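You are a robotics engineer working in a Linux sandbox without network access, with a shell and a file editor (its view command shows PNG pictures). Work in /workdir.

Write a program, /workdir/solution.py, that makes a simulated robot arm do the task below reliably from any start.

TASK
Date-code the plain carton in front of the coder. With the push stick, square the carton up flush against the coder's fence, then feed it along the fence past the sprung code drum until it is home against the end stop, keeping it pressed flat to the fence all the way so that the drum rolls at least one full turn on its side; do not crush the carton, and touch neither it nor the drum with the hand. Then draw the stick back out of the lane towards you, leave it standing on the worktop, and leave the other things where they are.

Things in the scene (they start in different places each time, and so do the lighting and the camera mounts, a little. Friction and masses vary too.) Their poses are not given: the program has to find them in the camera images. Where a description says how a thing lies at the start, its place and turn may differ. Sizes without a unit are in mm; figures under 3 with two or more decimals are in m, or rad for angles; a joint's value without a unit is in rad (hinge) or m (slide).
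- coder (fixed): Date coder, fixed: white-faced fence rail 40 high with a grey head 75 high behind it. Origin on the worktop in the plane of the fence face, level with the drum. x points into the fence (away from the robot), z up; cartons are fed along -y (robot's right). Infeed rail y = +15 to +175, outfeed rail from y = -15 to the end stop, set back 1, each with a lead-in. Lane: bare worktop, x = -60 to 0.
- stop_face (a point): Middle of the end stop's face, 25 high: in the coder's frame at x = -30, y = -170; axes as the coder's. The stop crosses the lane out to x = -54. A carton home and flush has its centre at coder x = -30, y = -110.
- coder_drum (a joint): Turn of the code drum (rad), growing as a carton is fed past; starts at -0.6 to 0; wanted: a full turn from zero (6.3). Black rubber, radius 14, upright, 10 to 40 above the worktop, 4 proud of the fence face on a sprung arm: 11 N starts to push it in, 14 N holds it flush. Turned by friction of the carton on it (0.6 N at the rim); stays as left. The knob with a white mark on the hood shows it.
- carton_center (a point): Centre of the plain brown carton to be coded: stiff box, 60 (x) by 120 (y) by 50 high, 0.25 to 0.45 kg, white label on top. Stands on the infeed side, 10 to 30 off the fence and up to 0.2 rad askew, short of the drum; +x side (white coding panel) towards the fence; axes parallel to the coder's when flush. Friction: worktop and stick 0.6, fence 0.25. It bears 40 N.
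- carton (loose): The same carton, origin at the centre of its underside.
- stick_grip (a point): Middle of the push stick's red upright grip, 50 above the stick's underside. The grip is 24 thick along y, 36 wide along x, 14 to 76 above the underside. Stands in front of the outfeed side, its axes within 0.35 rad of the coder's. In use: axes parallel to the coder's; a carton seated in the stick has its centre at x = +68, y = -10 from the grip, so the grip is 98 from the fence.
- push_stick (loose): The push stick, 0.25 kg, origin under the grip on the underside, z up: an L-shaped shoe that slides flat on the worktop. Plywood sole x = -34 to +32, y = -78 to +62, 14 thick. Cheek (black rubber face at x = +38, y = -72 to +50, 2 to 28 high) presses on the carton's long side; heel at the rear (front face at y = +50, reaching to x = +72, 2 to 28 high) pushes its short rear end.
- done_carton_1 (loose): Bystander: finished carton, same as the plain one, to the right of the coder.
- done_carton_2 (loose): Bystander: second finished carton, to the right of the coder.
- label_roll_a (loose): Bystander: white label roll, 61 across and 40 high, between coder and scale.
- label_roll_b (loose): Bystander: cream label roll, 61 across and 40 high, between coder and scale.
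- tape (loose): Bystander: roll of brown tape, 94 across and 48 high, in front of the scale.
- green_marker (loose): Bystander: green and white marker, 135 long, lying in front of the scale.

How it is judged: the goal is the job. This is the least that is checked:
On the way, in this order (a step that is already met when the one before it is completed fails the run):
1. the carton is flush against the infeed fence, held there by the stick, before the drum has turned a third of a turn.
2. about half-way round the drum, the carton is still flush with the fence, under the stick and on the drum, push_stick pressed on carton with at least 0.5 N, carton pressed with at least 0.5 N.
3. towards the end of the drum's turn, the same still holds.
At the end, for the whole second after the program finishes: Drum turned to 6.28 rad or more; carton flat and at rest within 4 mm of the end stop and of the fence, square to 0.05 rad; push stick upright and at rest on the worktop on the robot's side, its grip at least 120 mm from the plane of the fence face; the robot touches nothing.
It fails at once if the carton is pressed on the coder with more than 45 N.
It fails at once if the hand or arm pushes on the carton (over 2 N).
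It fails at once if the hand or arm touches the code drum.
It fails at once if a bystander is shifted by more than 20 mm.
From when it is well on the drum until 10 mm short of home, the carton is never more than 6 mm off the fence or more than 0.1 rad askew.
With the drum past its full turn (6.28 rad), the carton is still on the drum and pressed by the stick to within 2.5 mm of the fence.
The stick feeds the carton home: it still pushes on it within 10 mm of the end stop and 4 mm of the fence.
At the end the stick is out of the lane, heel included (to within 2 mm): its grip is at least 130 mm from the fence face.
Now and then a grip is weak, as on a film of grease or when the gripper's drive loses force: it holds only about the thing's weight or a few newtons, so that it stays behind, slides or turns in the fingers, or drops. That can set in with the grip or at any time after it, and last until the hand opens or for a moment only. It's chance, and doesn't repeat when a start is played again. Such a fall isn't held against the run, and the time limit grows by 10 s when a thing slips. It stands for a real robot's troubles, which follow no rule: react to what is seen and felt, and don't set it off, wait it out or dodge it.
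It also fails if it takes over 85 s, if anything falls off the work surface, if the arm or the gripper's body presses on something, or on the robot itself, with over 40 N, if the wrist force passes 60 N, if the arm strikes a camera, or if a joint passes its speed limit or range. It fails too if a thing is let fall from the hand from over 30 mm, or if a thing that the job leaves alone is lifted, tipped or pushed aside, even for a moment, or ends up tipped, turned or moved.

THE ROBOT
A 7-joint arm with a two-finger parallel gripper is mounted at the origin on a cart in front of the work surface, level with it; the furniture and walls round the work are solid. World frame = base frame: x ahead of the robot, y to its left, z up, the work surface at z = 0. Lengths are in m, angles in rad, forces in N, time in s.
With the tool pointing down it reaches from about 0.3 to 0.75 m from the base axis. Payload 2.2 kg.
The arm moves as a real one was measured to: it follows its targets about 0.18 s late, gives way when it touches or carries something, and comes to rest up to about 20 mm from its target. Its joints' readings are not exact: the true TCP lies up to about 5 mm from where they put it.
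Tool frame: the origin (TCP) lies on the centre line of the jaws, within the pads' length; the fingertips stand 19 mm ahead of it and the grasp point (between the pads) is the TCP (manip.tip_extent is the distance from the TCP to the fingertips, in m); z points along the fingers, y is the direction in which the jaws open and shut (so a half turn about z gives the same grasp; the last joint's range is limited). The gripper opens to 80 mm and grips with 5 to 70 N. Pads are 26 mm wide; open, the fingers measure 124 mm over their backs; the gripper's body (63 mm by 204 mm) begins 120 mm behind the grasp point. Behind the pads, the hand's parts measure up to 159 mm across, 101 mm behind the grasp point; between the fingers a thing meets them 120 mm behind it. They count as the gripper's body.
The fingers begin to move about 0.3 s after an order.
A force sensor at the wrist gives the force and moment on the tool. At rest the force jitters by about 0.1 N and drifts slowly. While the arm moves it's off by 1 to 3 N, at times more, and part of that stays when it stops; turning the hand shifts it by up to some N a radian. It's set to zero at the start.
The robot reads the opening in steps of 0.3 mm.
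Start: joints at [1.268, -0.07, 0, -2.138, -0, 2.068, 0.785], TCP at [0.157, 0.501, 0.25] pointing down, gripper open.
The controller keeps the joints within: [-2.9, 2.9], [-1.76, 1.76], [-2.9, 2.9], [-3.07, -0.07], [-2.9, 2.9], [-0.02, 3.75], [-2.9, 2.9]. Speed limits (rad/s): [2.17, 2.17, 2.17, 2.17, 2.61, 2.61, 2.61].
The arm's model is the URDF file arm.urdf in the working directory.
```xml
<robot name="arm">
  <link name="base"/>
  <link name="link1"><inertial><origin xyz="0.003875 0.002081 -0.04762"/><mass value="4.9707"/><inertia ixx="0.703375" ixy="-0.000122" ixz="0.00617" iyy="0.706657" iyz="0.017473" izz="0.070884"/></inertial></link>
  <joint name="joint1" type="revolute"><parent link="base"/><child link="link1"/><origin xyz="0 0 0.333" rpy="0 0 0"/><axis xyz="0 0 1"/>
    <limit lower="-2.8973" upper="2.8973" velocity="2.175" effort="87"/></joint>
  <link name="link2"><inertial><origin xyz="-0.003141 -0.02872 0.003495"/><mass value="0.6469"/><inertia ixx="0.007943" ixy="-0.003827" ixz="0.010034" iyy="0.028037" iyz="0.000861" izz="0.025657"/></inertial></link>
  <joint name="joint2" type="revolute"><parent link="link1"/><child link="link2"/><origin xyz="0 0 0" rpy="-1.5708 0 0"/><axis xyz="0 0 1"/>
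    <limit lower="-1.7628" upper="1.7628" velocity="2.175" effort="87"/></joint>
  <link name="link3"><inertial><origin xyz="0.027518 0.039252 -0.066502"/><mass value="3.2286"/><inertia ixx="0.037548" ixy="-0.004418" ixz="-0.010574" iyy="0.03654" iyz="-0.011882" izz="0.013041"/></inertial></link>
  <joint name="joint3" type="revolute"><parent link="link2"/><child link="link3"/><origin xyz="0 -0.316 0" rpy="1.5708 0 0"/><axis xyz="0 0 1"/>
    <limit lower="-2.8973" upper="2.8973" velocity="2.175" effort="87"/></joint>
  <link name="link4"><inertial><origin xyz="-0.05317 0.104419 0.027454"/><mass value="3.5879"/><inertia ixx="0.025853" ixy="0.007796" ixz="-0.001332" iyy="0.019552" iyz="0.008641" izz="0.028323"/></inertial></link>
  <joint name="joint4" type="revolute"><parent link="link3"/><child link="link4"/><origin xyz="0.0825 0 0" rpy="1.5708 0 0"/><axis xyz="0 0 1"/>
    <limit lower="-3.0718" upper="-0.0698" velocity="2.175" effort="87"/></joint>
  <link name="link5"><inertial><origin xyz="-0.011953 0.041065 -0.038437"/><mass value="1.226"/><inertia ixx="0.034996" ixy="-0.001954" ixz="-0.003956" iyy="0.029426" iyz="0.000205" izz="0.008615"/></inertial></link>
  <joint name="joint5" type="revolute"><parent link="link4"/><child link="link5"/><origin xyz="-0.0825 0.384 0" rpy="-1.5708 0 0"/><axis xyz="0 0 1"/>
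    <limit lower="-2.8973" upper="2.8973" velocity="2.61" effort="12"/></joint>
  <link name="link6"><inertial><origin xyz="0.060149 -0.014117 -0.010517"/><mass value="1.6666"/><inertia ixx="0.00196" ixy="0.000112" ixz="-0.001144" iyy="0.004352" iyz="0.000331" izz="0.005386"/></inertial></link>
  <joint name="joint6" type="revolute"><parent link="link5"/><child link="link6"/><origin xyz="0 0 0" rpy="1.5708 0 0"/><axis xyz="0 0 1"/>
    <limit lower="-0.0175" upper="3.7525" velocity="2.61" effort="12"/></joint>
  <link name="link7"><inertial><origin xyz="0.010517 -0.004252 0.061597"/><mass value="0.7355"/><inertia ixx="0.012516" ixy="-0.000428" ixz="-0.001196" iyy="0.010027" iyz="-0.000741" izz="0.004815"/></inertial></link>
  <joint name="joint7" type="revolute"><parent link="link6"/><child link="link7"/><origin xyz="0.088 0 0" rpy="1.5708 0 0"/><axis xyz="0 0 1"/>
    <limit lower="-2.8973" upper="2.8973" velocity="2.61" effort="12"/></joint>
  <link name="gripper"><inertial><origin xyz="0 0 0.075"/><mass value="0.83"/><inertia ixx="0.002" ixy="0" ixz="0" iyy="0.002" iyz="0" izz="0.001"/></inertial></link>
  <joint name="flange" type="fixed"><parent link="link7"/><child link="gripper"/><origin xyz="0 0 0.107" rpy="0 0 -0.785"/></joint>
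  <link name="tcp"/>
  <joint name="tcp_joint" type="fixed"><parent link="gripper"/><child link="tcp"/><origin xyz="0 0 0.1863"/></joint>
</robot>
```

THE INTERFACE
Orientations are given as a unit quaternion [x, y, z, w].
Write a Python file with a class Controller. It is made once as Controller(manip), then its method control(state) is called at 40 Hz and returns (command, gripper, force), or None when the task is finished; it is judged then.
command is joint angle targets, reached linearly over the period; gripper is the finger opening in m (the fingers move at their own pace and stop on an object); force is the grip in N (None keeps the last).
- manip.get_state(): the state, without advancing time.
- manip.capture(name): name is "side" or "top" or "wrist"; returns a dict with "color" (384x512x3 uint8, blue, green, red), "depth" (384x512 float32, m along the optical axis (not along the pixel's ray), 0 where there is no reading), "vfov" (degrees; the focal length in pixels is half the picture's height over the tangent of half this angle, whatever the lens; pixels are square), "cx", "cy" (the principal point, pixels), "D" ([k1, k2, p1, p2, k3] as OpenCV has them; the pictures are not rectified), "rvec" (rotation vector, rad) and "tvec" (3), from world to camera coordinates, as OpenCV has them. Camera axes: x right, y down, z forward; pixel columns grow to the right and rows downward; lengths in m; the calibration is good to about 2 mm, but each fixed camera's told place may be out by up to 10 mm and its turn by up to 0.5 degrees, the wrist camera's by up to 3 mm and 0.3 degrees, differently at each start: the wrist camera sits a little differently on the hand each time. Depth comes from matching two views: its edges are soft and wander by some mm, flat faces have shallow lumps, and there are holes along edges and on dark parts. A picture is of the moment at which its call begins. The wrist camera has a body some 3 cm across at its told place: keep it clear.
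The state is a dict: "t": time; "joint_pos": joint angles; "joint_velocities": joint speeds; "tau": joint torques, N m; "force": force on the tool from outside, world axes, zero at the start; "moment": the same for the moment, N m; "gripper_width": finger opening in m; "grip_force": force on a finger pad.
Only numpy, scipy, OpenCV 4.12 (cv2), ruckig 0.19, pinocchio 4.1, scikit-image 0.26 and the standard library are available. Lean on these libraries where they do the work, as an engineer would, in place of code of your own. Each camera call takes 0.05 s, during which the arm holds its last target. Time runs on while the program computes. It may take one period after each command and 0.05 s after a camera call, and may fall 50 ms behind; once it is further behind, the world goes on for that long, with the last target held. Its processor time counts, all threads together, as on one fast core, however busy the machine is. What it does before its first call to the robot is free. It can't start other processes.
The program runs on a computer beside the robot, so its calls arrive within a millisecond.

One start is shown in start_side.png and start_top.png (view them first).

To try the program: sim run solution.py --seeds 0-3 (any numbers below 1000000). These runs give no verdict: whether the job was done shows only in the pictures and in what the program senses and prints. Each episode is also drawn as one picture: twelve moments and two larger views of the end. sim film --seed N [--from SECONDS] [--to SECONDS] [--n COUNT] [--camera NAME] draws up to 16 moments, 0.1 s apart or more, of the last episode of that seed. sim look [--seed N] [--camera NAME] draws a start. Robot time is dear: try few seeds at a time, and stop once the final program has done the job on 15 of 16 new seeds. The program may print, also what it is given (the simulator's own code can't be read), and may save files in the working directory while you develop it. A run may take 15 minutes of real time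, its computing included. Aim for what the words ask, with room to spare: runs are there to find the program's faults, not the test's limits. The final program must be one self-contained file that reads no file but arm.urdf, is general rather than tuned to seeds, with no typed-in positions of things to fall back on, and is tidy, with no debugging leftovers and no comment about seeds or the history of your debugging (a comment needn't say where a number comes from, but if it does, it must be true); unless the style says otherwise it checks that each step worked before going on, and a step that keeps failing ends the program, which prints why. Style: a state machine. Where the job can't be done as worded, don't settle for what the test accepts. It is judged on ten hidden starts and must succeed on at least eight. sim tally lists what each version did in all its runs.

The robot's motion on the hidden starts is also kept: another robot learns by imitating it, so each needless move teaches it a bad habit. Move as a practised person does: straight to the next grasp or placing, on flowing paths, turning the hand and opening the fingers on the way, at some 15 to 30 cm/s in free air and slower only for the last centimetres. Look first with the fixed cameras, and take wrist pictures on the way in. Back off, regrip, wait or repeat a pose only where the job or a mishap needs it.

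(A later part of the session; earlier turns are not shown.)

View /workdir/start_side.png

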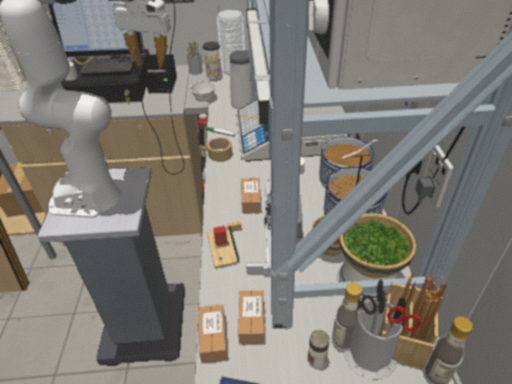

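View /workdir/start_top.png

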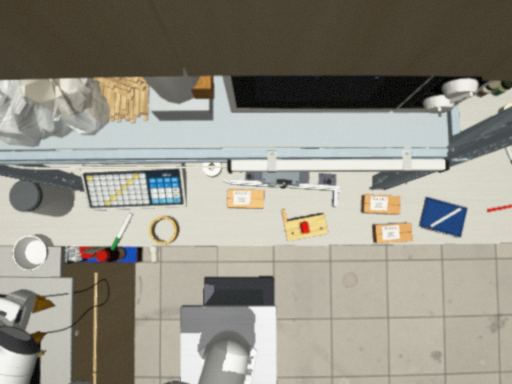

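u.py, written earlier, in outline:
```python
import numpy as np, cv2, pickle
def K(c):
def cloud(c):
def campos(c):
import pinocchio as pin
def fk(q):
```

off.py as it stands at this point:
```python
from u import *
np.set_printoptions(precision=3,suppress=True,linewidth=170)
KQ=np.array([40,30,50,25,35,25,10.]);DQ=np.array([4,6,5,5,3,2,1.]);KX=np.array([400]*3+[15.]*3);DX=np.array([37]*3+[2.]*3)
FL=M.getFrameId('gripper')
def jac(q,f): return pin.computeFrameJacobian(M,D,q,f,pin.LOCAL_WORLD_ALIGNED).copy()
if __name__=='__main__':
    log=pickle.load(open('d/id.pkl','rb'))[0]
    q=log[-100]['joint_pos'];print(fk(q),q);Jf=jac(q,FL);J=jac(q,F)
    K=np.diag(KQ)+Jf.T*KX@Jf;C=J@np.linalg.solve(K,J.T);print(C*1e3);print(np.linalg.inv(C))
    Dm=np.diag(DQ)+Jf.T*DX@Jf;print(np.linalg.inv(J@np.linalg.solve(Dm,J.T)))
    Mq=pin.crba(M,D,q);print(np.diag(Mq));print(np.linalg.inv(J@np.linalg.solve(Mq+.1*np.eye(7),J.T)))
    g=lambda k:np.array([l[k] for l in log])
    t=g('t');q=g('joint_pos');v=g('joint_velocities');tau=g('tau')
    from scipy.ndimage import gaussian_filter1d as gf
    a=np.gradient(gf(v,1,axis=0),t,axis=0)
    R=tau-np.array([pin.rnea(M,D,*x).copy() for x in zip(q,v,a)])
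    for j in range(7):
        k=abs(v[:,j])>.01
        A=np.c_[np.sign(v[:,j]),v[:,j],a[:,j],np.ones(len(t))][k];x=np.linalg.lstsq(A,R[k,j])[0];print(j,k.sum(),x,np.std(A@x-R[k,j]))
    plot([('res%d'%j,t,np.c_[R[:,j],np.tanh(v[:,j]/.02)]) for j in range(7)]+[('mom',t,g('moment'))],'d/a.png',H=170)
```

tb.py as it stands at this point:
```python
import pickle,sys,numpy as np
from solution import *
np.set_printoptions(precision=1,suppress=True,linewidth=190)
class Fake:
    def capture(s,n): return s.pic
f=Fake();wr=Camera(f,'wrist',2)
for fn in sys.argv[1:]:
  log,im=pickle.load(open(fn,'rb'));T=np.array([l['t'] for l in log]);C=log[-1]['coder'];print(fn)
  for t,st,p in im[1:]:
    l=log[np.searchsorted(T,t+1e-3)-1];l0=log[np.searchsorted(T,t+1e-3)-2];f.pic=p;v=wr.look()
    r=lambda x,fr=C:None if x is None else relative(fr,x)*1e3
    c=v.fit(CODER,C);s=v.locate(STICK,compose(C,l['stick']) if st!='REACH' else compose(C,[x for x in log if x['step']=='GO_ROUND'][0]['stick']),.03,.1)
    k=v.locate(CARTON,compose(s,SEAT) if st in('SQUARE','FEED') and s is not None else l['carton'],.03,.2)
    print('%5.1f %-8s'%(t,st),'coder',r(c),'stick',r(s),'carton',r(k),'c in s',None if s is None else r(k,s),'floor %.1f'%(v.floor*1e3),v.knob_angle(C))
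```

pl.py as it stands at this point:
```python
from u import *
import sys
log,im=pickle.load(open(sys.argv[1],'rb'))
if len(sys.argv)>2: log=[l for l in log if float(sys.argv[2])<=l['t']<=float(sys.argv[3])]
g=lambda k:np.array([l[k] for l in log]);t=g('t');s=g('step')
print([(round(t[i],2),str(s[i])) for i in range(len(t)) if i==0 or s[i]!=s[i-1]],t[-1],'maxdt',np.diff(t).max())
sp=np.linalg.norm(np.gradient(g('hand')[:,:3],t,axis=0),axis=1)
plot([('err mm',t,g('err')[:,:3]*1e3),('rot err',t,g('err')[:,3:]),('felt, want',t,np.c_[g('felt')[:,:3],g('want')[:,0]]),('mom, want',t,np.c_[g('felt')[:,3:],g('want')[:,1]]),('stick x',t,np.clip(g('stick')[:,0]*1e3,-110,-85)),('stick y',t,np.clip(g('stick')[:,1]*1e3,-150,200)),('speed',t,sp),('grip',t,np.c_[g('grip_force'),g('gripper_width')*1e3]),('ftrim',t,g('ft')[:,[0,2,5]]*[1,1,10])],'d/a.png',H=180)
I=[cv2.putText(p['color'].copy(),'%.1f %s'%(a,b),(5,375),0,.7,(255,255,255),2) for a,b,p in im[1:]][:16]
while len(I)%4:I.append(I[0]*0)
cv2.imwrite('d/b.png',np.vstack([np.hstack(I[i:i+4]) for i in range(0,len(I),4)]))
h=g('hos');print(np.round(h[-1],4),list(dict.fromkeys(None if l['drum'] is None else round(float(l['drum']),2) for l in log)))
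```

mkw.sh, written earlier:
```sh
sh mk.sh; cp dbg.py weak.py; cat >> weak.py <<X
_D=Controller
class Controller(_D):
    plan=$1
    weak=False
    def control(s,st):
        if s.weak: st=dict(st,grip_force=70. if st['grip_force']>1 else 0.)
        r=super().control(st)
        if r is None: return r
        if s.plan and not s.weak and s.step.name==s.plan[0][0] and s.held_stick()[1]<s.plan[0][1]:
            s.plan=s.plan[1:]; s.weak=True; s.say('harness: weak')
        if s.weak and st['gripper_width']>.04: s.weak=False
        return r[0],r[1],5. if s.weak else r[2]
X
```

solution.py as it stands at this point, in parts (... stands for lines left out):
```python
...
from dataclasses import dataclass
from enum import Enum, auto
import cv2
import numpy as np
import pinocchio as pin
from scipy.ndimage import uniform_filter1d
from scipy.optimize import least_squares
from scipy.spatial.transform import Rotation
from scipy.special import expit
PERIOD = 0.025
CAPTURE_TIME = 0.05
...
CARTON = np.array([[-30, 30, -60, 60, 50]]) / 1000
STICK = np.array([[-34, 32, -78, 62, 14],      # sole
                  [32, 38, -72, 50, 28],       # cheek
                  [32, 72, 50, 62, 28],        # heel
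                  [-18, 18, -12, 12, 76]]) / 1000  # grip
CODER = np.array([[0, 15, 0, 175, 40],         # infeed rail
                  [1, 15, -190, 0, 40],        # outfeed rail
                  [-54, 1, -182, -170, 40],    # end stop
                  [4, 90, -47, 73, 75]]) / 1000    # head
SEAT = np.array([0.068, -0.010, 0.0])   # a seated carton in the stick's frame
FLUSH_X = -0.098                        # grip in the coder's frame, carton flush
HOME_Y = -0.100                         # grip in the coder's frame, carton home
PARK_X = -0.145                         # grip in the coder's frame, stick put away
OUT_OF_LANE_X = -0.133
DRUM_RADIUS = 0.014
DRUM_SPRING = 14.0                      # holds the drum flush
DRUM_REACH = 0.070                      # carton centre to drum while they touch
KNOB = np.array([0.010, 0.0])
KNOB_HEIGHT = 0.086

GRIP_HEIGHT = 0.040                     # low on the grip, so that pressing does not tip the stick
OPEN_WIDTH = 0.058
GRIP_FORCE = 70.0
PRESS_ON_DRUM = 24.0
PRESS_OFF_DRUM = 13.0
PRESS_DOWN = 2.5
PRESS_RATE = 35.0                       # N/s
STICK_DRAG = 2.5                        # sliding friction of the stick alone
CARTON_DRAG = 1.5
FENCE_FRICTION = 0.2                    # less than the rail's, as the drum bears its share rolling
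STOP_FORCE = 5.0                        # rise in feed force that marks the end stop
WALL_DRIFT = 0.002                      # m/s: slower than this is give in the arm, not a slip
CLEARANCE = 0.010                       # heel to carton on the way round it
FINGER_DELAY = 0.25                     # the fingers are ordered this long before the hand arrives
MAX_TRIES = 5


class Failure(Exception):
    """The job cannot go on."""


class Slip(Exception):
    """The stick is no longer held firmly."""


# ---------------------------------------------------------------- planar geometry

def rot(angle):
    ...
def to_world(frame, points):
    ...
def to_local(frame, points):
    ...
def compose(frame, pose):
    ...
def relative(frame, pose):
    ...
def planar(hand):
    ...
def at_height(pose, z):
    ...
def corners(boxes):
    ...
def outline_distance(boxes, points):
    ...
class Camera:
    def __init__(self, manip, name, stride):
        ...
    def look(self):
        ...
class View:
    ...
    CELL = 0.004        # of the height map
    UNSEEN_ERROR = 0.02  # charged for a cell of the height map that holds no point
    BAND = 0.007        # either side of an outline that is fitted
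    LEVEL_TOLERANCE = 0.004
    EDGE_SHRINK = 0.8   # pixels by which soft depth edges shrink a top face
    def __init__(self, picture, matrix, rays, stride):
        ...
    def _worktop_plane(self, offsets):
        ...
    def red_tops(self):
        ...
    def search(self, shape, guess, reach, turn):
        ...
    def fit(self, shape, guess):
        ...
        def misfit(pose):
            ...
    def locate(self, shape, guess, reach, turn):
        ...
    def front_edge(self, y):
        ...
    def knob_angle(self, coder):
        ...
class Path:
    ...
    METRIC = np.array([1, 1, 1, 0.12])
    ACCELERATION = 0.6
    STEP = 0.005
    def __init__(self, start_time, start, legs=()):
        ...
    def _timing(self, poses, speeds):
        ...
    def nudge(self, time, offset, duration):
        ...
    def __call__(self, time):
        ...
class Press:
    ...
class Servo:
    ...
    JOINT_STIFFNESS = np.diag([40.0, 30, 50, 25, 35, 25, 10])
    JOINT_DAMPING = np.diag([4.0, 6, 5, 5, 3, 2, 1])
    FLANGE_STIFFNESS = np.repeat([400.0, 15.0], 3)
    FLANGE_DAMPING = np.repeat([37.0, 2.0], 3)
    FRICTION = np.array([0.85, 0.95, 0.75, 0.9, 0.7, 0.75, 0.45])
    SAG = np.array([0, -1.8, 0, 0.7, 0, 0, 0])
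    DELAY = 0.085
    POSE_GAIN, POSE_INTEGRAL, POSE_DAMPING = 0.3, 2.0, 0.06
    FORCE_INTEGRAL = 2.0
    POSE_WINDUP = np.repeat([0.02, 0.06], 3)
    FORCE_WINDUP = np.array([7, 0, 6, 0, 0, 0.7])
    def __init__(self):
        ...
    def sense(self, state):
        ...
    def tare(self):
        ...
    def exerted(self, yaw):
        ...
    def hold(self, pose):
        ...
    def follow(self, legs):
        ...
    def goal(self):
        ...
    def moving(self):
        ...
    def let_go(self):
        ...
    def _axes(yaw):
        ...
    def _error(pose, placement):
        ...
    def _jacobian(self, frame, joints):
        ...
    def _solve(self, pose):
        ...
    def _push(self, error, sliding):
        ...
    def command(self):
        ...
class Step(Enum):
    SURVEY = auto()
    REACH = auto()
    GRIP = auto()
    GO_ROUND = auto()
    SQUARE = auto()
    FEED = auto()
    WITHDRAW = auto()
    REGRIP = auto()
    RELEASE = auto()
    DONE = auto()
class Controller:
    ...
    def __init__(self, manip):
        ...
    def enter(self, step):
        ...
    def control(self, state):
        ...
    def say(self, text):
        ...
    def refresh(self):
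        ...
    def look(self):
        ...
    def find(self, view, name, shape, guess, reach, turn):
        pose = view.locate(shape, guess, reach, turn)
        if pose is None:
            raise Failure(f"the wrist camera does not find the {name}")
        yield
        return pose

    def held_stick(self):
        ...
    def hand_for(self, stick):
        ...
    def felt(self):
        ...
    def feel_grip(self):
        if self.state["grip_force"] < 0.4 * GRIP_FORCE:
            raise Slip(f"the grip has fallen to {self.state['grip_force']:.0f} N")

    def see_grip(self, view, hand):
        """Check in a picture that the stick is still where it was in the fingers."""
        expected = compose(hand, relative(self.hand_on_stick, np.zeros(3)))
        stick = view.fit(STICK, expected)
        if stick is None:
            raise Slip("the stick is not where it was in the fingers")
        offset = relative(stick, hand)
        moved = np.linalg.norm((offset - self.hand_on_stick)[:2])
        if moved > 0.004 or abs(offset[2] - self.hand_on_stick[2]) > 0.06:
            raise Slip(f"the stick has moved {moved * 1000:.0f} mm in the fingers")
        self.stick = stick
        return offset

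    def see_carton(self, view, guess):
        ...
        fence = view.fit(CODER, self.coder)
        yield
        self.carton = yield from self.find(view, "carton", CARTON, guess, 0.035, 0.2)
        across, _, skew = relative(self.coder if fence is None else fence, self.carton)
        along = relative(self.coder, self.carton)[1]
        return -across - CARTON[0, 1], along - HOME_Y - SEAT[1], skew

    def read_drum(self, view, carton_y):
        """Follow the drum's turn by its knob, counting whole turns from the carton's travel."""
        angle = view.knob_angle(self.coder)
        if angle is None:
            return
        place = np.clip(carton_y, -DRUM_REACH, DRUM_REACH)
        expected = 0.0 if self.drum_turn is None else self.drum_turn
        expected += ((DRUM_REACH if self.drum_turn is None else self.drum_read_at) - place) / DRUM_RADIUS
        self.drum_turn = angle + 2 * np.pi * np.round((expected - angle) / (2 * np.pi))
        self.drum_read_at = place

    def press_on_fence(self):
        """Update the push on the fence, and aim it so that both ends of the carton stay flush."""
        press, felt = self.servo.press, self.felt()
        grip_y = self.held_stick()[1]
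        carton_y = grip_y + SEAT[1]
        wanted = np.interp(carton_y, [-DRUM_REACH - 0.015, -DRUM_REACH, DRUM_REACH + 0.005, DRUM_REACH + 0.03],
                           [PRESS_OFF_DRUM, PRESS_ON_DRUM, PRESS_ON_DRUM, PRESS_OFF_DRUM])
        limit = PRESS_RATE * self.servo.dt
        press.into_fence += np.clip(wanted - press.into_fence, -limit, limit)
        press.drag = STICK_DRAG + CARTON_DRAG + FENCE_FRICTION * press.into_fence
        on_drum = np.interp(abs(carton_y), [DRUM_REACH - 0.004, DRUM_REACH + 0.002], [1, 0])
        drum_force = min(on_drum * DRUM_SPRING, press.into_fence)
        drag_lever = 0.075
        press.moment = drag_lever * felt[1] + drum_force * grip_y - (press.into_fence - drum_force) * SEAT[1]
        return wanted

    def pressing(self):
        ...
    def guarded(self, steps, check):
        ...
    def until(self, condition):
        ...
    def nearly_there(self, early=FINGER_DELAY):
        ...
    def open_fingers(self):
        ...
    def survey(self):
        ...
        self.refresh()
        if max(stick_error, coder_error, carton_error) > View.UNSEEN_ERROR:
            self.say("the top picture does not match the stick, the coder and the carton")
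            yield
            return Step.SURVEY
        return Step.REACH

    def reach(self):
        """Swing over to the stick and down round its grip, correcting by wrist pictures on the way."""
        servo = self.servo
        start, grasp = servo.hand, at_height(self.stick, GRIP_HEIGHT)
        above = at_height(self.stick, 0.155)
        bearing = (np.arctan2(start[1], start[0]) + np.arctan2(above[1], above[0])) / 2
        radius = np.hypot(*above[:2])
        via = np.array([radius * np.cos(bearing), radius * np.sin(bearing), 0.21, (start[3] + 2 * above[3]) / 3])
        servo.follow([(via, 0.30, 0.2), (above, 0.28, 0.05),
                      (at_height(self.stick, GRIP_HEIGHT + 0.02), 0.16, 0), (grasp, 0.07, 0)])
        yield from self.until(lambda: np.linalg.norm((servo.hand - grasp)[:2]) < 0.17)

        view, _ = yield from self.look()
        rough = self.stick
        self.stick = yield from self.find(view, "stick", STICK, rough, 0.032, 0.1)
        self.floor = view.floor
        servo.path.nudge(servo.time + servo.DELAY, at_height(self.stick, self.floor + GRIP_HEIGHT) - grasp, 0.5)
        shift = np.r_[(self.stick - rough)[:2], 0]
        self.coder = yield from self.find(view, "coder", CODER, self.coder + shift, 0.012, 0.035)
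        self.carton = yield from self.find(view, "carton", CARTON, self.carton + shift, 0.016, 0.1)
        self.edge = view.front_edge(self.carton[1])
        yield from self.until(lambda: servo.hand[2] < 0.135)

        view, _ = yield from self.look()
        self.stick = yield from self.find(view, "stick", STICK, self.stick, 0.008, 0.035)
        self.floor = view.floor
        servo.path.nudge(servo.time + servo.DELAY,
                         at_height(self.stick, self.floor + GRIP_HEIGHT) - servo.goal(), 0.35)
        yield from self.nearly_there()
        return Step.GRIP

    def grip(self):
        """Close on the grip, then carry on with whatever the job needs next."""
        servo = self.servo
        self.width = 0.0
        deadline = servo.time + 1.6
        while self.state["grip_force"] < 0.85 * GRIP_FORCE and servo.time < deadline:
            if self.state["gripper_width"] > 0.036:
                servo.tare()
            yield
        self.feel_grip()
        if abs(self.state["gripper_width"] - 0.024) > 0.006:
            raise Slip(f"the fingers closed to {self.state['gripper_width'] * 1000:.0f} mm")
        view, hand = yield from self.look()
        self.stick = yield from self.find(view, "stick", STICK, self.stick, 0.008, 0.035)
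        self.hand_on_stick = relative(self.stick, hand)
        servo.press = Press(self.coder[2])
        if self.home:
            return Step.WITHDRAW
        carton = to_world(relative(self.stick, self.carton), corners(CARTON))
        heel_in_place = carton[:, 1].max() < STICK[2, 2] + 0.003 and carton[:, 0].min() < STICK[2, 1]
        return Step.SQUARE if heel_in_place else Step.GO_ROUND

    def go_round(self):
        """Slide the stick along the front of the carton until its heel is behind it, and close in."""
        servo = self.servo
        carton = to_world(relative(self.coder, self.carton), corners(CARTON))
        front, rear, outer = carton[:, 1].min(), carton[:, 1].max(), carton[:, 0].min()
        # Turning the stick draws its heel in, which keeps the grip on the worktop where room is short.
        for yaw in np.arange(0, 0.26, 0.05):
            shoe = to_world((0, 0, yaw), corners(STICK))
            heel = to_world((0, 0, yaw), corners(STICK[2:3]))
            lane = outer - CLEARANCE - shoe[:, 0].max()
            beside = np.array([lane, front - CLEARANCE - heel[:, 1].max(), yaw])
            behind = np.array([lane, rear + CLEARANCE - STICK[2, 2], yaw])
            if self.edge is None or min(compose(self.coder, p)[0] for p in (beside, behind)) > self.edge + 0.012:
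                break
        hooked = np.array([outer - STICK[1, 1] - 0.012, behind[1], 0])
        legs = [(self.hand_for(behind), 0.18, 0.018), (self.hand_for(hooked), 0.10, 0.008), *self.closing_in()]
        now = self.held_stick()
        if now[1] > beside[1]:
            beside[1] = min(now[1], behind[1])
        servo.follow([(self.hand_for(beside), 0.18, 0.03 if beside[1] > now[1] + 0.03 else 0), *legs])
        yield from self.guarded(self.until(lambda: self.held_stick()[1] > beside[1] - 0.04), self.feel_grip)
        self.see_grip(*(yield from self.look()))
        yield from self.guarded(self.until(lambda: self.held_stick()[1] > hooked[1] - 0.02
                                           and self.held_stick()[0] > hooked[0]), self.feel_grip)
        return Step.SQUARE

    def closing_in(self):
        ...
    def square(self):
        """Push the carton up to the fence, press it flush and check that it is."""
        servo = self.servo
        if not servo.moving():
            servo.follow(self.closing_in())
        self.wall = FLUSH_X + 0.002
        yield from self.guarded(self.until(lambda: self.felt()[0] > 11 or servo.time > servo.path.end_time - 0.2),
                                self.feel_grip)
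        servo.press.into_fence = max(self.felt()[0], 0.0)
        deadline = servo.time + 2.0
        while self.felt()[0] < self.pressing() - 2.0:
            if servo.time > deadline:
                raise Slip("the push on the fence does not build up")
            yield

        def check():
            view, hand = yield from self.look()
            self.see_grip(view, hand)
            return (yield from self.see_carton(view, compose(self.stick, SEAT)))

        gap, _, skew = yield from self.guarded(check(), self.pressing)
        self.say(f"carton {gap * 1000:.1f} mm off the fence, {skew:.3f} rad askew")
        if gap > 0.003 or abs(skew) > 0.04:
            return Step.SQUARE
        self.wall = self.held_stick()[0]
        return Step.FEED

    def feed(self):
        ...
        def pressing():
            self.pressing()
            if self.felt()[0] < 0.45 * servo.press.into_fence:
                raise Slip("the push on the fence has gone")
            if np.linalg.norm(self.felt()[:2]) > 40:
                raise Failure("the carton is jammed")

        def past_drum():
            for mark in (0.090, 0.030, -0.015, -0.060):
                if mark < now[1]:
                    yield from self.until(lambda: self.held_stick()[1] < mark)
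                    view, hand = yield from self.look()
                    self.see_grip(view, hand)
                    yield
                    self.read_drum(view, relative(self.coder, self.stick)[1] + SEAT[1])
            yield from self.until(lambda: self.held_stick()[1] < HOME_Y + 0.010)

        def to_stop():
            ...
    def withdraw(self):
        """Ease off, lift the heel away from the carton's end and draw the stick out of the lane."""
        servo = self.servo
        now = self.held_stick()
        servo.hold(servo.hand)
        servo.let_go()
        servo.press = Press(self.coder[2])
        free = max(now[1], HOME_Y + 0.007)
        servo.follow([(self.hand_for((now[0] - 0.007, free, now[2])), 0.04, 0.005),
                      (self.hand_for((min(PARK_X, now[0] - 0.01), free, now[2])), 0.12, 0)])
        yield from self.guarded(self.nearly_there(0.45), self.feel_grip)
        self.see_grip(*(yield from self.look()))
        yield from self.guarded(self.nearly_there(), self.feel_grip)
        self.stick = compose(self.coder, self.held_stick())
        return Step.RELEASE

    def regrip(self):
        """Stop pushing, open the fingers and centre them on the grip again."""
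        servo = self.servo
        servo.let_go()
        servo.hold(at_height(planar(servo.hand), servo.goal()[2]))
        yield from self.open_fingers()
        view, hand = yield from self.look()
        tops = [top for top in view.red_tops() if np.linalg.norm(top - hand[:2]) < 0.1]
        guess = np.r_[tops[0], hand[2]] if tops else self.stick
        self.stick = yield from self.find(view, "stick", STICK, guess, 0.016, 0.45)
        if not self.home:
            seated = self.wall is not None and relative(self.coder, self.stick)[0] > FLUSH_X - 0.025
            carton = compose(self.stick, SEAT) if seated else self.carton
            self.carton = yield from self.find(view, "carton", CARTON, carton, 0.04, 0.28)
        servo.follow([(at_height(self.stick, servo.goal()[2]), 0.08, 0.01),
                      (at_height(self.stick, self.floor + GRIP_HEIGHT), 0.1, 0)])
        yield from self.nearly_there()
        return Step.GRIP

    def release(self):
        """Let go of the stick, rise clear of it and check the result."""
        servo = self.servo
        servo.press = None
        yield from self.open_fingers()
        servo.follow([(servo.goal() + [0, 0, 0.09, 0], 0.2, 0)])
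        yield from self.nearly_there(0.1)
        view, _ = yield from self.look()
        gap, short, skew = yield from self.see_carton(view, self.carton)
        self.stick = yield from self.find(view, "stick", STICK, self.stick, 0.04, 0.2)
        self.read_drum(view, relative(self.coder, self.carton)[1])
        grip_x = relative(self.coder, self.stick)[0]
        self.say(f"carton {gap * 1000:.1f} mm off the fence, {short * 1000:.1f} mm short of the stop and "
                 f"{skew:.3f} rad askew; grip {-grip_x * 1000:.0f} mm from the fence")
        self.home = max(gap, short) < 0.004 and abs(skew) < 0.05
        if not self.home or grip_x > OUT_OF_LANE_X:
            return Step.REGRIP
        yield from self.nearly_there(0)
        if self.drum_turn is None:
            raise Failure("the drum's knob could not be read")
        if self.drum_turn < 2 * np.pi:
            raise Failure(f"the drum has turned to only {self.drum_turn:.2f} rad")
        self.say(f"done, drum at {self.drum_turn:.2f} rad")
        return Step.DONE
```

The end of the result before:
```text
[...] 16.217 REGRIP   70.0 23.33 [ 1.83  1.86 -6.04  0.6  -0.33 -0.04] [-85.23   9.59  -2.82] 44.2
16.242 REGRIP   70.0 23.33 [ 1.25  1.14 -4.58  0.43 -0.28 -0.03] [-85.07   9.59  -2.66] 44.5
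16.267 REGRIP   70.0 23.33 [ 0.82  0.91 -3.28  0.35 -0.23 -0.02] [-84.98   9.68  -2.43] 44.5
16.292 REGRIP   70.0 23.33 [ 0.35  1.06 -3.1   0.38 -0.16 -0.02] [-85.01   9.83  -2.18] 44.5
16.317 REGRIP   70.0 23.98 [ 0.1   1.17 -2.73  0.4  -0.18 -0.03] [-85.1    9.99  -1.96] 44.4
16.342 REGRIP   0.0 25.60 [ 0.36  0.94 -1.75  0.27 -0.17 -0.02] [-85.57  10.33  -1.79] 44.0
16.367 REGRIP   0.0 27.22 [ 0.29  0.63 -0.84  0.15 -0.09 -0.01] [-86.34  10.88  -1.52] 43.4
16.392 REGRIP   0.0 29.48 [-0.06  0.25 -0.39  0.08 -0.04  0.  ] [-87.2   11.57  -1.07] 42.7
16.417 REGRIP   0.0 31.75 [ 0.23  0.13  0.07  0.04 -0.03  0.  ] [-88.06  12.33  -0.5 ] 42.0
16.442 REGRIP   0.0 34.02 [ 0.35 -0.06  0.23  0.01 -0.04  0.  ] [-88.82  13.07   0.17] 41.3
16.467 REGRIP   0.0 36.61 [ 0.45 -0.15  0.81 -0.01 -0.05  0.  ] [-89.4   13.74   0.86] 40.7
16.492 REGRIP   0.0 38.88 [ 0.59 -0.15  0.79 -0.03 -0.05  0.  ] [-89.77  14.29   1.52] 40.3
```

```bash
cd /workdir; python3 - <<'E'
from u import *
import glob
from off import jac
for fn in glob.glob('d/r_*'):
    log,im=pickle.load(open(fn,'rb'));L=[l for l in log if l['step']=='FEED']
    vx=np.array([(jac(l['joint_pos'],F)@l['joint_velocities'])[:2]@[np.cos(l['coder'][2]),np.sin(l['coder'][2])] for l in L])
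    print(fn,np.sort(vx)[-4:].round(3),np.min([l['felt'][0]/l['want'][0] for l in L]).round(2))
E
python3 - <<'E'
s=open('/workdir/solution.py').read()
def rep(a,b):
    global s
    assert s.count(a)==1,(s.count(a),a)
    s=s.replace(a,b)
rep("PRESS_ON_DRUM = 24.0","PRESS_ON_DRUM = 19.5")
rep("PRESS_OFF_DRUM = 13.0","PRESS_OFF_DRUM = 12.0")
rep("OPEN_WIDTH = 0.058","GRIP_SETBACK = 0.005                    # towards the back of the grip, away from the carton\nOPEN_WIDTH = 0.058")
rep("MAX_TRIES = 5","MAX_TRIES = 8")
rep("FENCE_FRICTION = 0.2 ","DRUM_ENTRY_DRAG = 5.0                   # while the carton's front edge wedges the drum in\nFENCE_FRICTION = 0.2 ")
rep("""        press.drag = STICK_DRAG + CARTON_DRAG + FENCE_FRICTION * press.into_fence
""","""        entering = np.interp(carton_y - DRUM_REACH, [-0.005, 0.002, 0.008], [0, 1, 0])
        press.drag = STICK_DRAG + CARTON_DRAG + FENCE_FRICTION * press.into_fence + entering * DRUM_ENTRY_DRAG
""")
rep('''class Slip(Exception):''','''class Unseen(Exception):
    """A thing was not found in a picture."""


class Slip(Exception):''')
rep('''            raise Failure(f"the wrist camera does not find the {name}")
        yield
        return pose
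''','''            raise Unseen(name)
        yield
        return pose

    def observe(self, interpret):
        """Take a wrist picture and run interpret(view, hand) on it; again if it misses something."""
        for _ in range(3):
            view, hand = yield from self.look()
            try:
                return (yield from interpret(view, hand))
            except Unseen as thing:
                missing = str(thing)
        raise Failure(f"the wrist camera does not find the {missing}")

    def grasp_pose(self):
        """Where the hand takes the stick. The last grip tells where the camera sees the jaws' middle."""
        return at_height(compose(self.stick, (-GRIP_SETBACK, self.hand_on_stick[1], 0)), self.floor + GRIP_HEIGHT)
''')
rep('''        if self.state["grip_force"] < 0.4 * GRIP_FORCE:
            raise Slip(f"the grip has fallen to {self.state['grip_force']:.0f} N")
''','''        force, width = self.state["grip_force"], self.state["gripper_width"]
        if force < 0.8 * GRIP_FORCE or abs(width - GRIP_THICKNESS) > 0.006:
            raise Slip(f"the fingers hold with {force:.0f} N at {width * 1000:.0f} mm")
''')
rep("SEAT = np","GRIP_THICKNESS = 0.024\nSEAT = np")
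rep('''    def read_drum(''','''    def see_seated_carton(self, view, hand):
        self.see_grip(view, hand)
        return (yield from self.see_carton(view, compose(self.stick, SEAT)))

    def read_drum(''')
a=s.index("    def reach(self)");b=s.index("        servo.press = Press(self.coder[2])\n        if self.home")
s=s[:a]+'''    def reach(self):
        """Swing over to the stick and down round its grip, correcting by wrist pictures on the way."""
        servo = self.servo
        start, grasp = servo.hand, self.grasp_pose()
        above, low = grasp + [0, 0, 0.115, 0], grasp + [0, 0, 0.02, 0]
        bearing = (np.arctan2(start[1], start[0]) + np.arctan2(grasp[1], grasp[0])) / 2
        radius = np.hypot(*grasp[:2])
        via = np.array([radius * np.cos(bearing), radius * np.sin(bearing), 0.21, (start[3] + 2 * grasp[3]) / 3])
        servo.follow([(via, 0.30, 0.2), (above, 0.28, 0.05), (low, 0.16, 0), (grasp, 0.07, 0)])

        def aim(view, reach, turn, duration):
            self.stick = yield from self.find(view, "stick", STICK, self.stick, reach, turn)
            self.floor = view.floor
            servo.path.nudge(servo.time + servo.DELAY, self.grasp_pose() - servo.goal(), duration)

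        def whole_scene(view, _):
            yield from aim(view, 0.032, 0.1, 0.5)
            shift = np.r_[(self.stick - rough_stick)[:2], 0]
            self.coder = yield from self.find(view, "coder", CODER, rough_coder + shift, 0.012, 0.035)
            self.carton = yield from self.find(view, "carton", CARTON, self.carton + shift, 0.016, 0.1)
            self.edge = view.front_edge(self.carton[1])

        rough_stick, rough_coder = self.stick, self.coder
        yield from self.until(lambda: np.linalg.norm((servo.hand - grasp)[:2]) < 0.17)
        yield from self.observe(whole_scene)
        yield from self.until(lambda: servo.hand[2] < 0.135)
        yield from self.observe(lambda view, _: aim(view, 0.008, 0.035, 0.35))
        yield from self.nearly_there()
        return Step.GRIP

    def grip(self):
        """Close on the grip, then carry on with whatever the job needs next."""
        servo = self.servo
        self.width = 0.0
        deadline = servo.time + 1.2
        while self.state["grip_force"] < 0.9 * GRIP_FORCE and servo.time < deadline:
            if self.state["gripper_width"] > 0.036:
                servo.tare()
            yield
        self.feel_grip()

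        def in_hand(view, hand):
            self.stick = yield from self.find(view, "stick", STICK, self.stick, 0.008, 0.035)
            self.hand_on_stick = relative(self.stick, hand)

        yield from self.observe(in_hand)
'''+s[b:]
rep("front - CLEARANCE - heel[:, 1].max(), yaw])","front - STOPPING_ROOM - heel[:, 1].max(), yaw])")
rep("FINGER_DELAY =","STOPPING_ROOM = 0.045                   # heel to carton when the grip is checked on the way\nFINGER_DELAY =")
rep("self.held_stick()[1] > beside[1] - 0.04), self.feel_grip)","self.held_stick()[1] > beside[1] - 0.01), self.feel_grip)")
rep("self.pressing() - 2.0","self.pressing() - 3.0")
rep('''
        def check():
            view, hand = yield from self.look()
            self.see_grip(view, hand)
            return (yield from self.see_carton(view, compose(self.stick, SEAT)))

        gap, _, skew = yield from self.guarded(check(), self.pressing)''','''        gap, _, skew = yield from self.guarded(self.observe(self.see_seated_carton), self.pressing)''')
rep('''            view, hand = yield from self.look()
            self.see_grip(view, hand)
            return (yield from self.see_carton(view, compose(self.stick, SEAT)))
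''','''            return (yield from self.observe(self.see_seated_carton))
''')
rep('''            if self.felt()[0] < 0.45 * servo.press.into_fence:
                raise Slip("the push on the fence has gone")''','''            lunge = (servo.twist[:2] @ rot(self.coder[2]))[0]
            if lunge > 0.05 or self.felt()[0] < 0.45 * servo.press.into_fence:
                raise Slip("the push on the fence has given way")''')
a=s.index("        view, hand = yield from self.look()\n        tops");b=s.index("        yield from self.nearly_there()\n        return Step.GRIP\n\n    def release")
s=s[:a]+'''
        def stick_and_carton(view, hand):
            tops = [top for top in view.red_tops() if np.linalg.norm(top - hand[:2]) < 0.1]
            guess = np.r_[tops[0], hand[2]] if tops else self.stick
            self.stick = yield from self.find(view, "stick", STICK, guess, 0.016, 0.45)
            if not self.home:
                seated = self.wall is not None and relative(self.coder, self.stick)[0] > FLUSH_X - 0.025
                guess = compose(self.stick, SEAT) if seated else self.carton
                self.carton = yield from self.find(view, "carton", CARTON, guess, 0.04, 0.28)

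        yield from self.observe(stick_and_carton)
        grasp = self.grasp_pose()
        servo.follow([(at_height(planar(grasp), max(servo.goal()[2], grasp[2])), 0.08, 0.01), (grasp, 0.1, 0)])
'''+s[b:]
rep('''        view, _ = yield from self.look()
        gap, short, skew = yield from self.see_carton(view, self.carton)
        self.stick = yield from self.find(view, "stick", STICK, self.stick, 0.04, 0.2)
        self.read_drum(view, relative(self.coder, self.carton)[1])
''','''
        def result(view, _):
            self.stick = yield from self.find(view, "stick", STICK, self.stick, 0.04, 0.2)
            return (yield from self.see_carton(view, self.carton))

        gap, short, skew = yield from self.observe(result)
''')
rep('''        self.stick = stick
        return offset
''','''        self.stick = stick
''')
rep("""                    self.read_drum(view, relative""","""                    self.read_drum(view, relative""")
open('/workdir/solution.py','w').write(s)
E
cd /workdir; sh mkw.sh "[('FEED',.045)]"; sim run weak.py --seeds 4-5;  for f in $(ls -t d/r_*|head -2); do python3 tb.py $f; done; python3 pl.py $(ls -t d/r_*|head -1)
```

View /workdir/d/a.png

```text
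d/r_5326_1756.pkl [0.002 0.002 0.003 0.008] 0.87
d/r_5403_1864.pkl [0.003 0.003 0.004 0.01 ] 0.84
d/r_5461_1368.pkl [0.003 0.003 0.005 0.04 ] 0.81
d/r_5327_1746.pkl [0.002 0.004 0.006 0.152] 0.79
d/r_5433_1634.pkl [0.003 0.004 0.006 0.006] 0.76
seed 4: ran (4.69 s, 0.17 s of it while the program computed)
  peaks (forces smoothed over 0.04 s; joint_speed as a share of its limit): {'wrist_N': 2.03, 'joint_speed': 0.3}
  printed:
      3.4 s REACH: FAILED: the wrist camera does not find the stick
    d/r_6126_1269.pkl
seed 5: ran (4.88 s, 0.16 s of it while the program computed)
  peaks (forces smoothed over 0.04 s; joint_speed as a share of its limit): {'wrist_N': 2.02, 'joint_speed': 0.28}
  printed:
      3.6 s REACH: FAILED: the wrist camera does not find the stick
    d/r_7511_3197.pkl
seed 4 drawn, picture: /workdir/pics/film_12_4.png
seed 5 drawn, picture: /workdir/pics/film_12_5.png
2 run
d/r_7511_3197.pkl
d/r_6126_1269.pkl
[(np.float64(0.0), 'REACH')] 3.5083 maxdt 0.2333
[0. 0. 0.] [None]
Traceback (most recent call last):
  File "/workdir/tb.py", line 12, in <module>
    c=v.fit(CODER,C);s=v.locate(STICK,compose(C,l['stick']) if st!='REACH' else compose(C,[x for x in log if x['step']=='GO_ROUND'][0]['stick']),.03,.1)
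                                                                                          ~~~~~~~~~~~~~~~~~~~~~~~~~~~~~~~~~~~~~~~~~^^^
IndexError: list index out of range
Traceback (most recent call last):
  File "/workdir/tb.py", line 12, in <module>
    c=v.fit(CODER,C);s=v.locate(STICK,compose(C,l['stick']) if st!='REACH' else compose(C,[x for x in log if x['step']=='GO_ROUND'][0]['stick']),.03,.1)
                                                                                          ~~~~~~~~~~~~~~~~~~~~~~~~~~~~~~~~~~~~~~~~~^^^
IndexError: list index out of range
```

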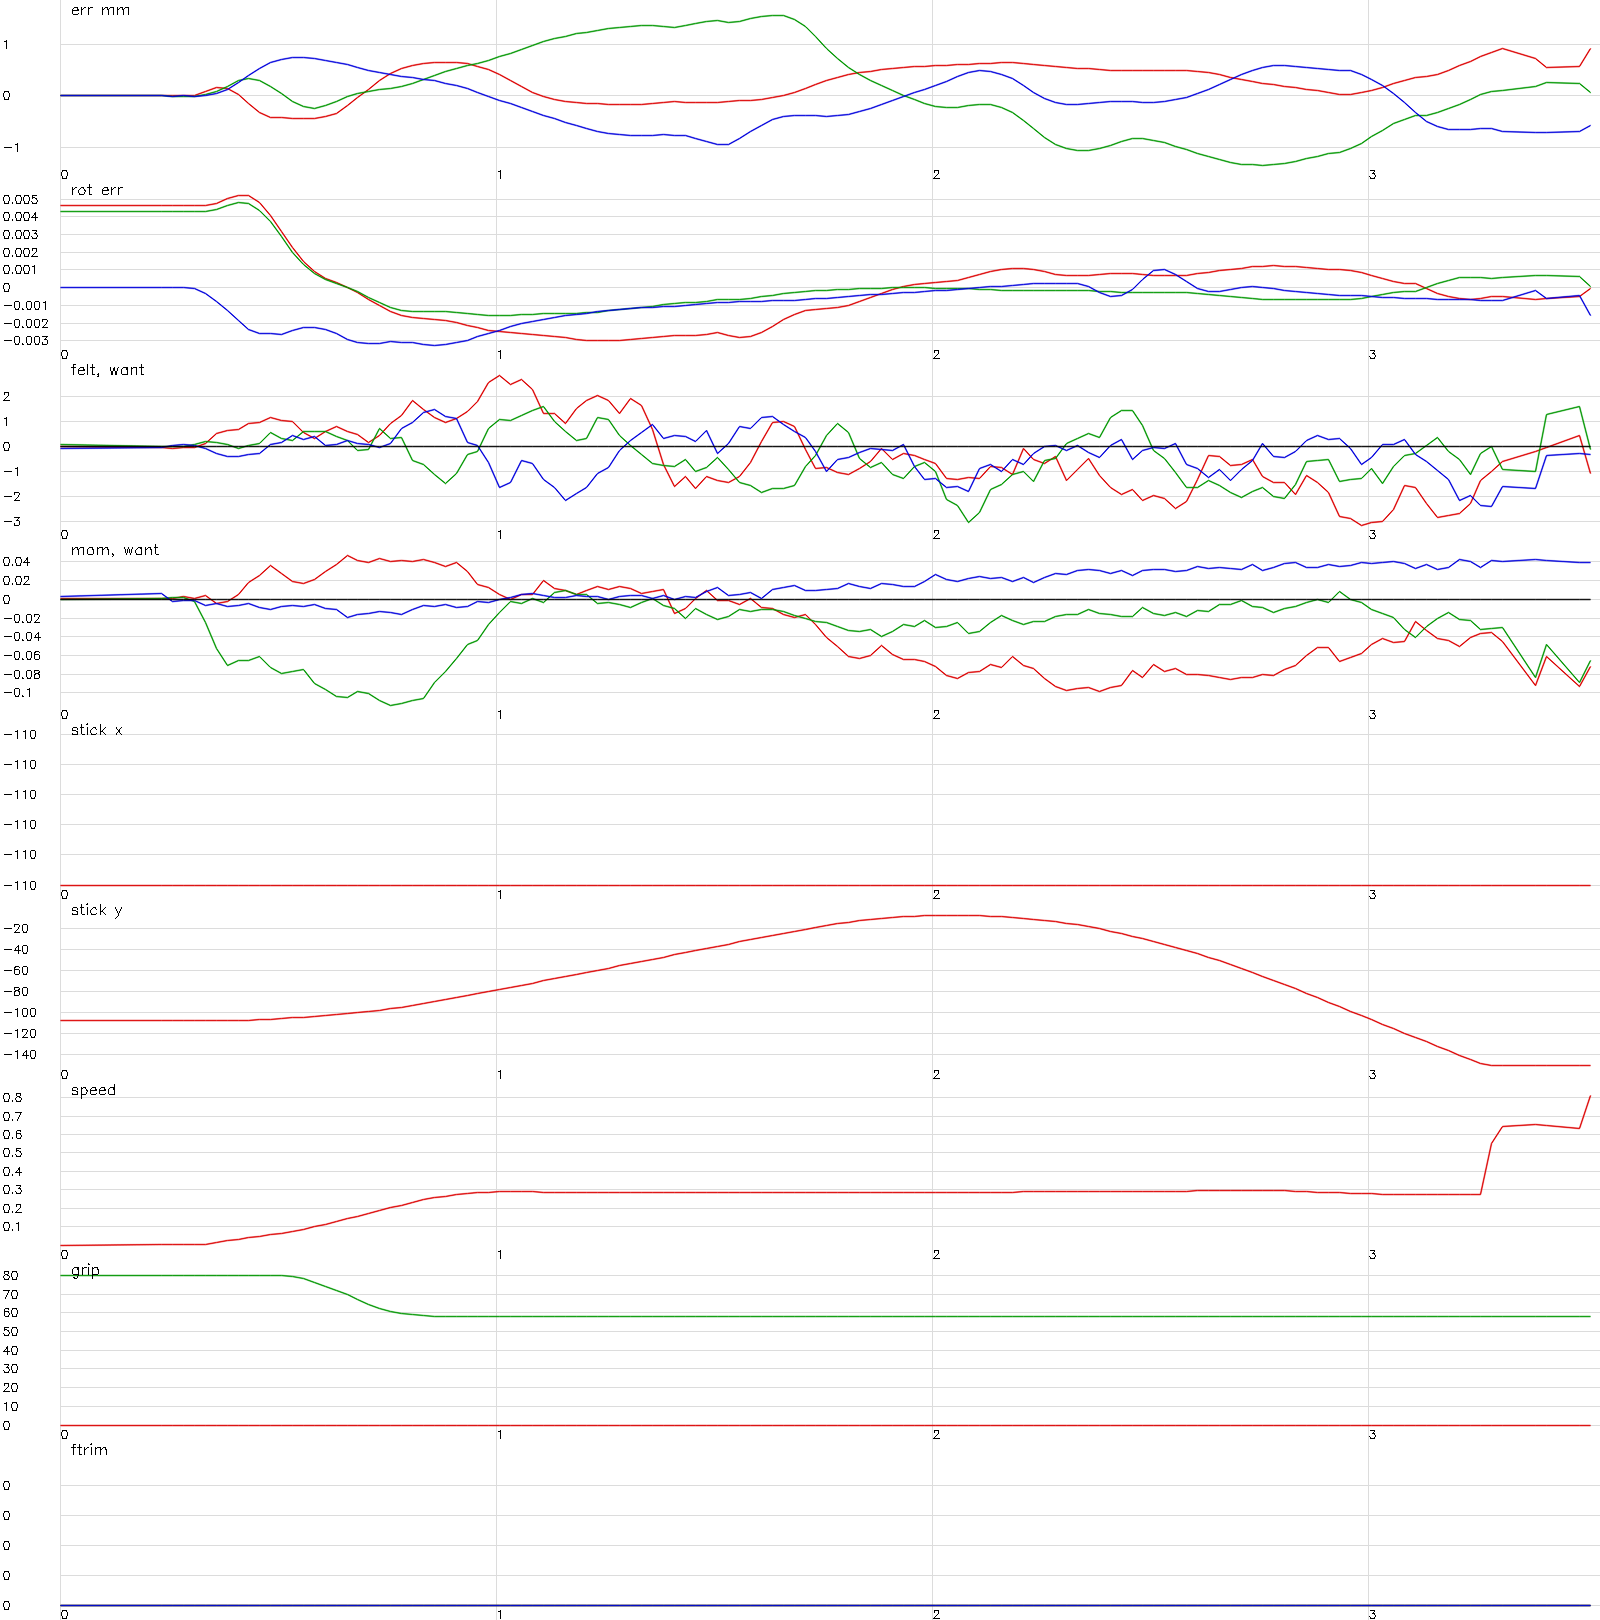

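```bash
cd /workdir; cat > tt.py <<'E'
import pickle,sys,numpy as np,cv2,glob
from solution import *
from u import cloud
np.set_printoptions(precision=4,suppress=True,linewidth=170)
class Fake:
    def capture(s,n): return s.pic
f=Fake();top=Camera(f,'top',1);R=[]
for fn in sys.argv[1:]:
    f.pic=pickle.load(open(fn,'rb'))[1][0][2];v=top.look()
    print(fn,v.floor,v.levelling[2],[v.search(STICK,np.r_[p,0],.008,.7) for p in v.red_tops()])
    P=cloud(f.pic);z=cv2.applyColorMap(np.clip(np.nan_to_num(P[150:260,200:400,2],nan=-1)*2000+50,0,255).astype('u1'),cv2.COLORMAP_TURBO)
    R.append(np.hstack([cv2.resize(f.pic['color'][150:260,200:400],None,fx=4,fy=4),cv2.resize(z,None,fx=4,fy=4,interpolation=0)]))
cv2.imwrite('d/a.png',np.vstack(R))
E
python3 tt.py d/r_7511_3197.pkl d/r_6126_1269.pkl
```

View /workdir/d/a.png

```text
d/r_7511_3197.pkl -0.006700088390944714 [-0.0023 -0.0014  1.    ] [(array([ 0.4476, -0.2953, -0.665 ]), np.float32(0.013019116))]
d/r_6126_1269.pkl -0.007284184015288631 [ 0.003  -0.0004  1.    ] [(array([ 0.4245, -0.2736,  0.595 ]), np.float32(0.01208455))]
```

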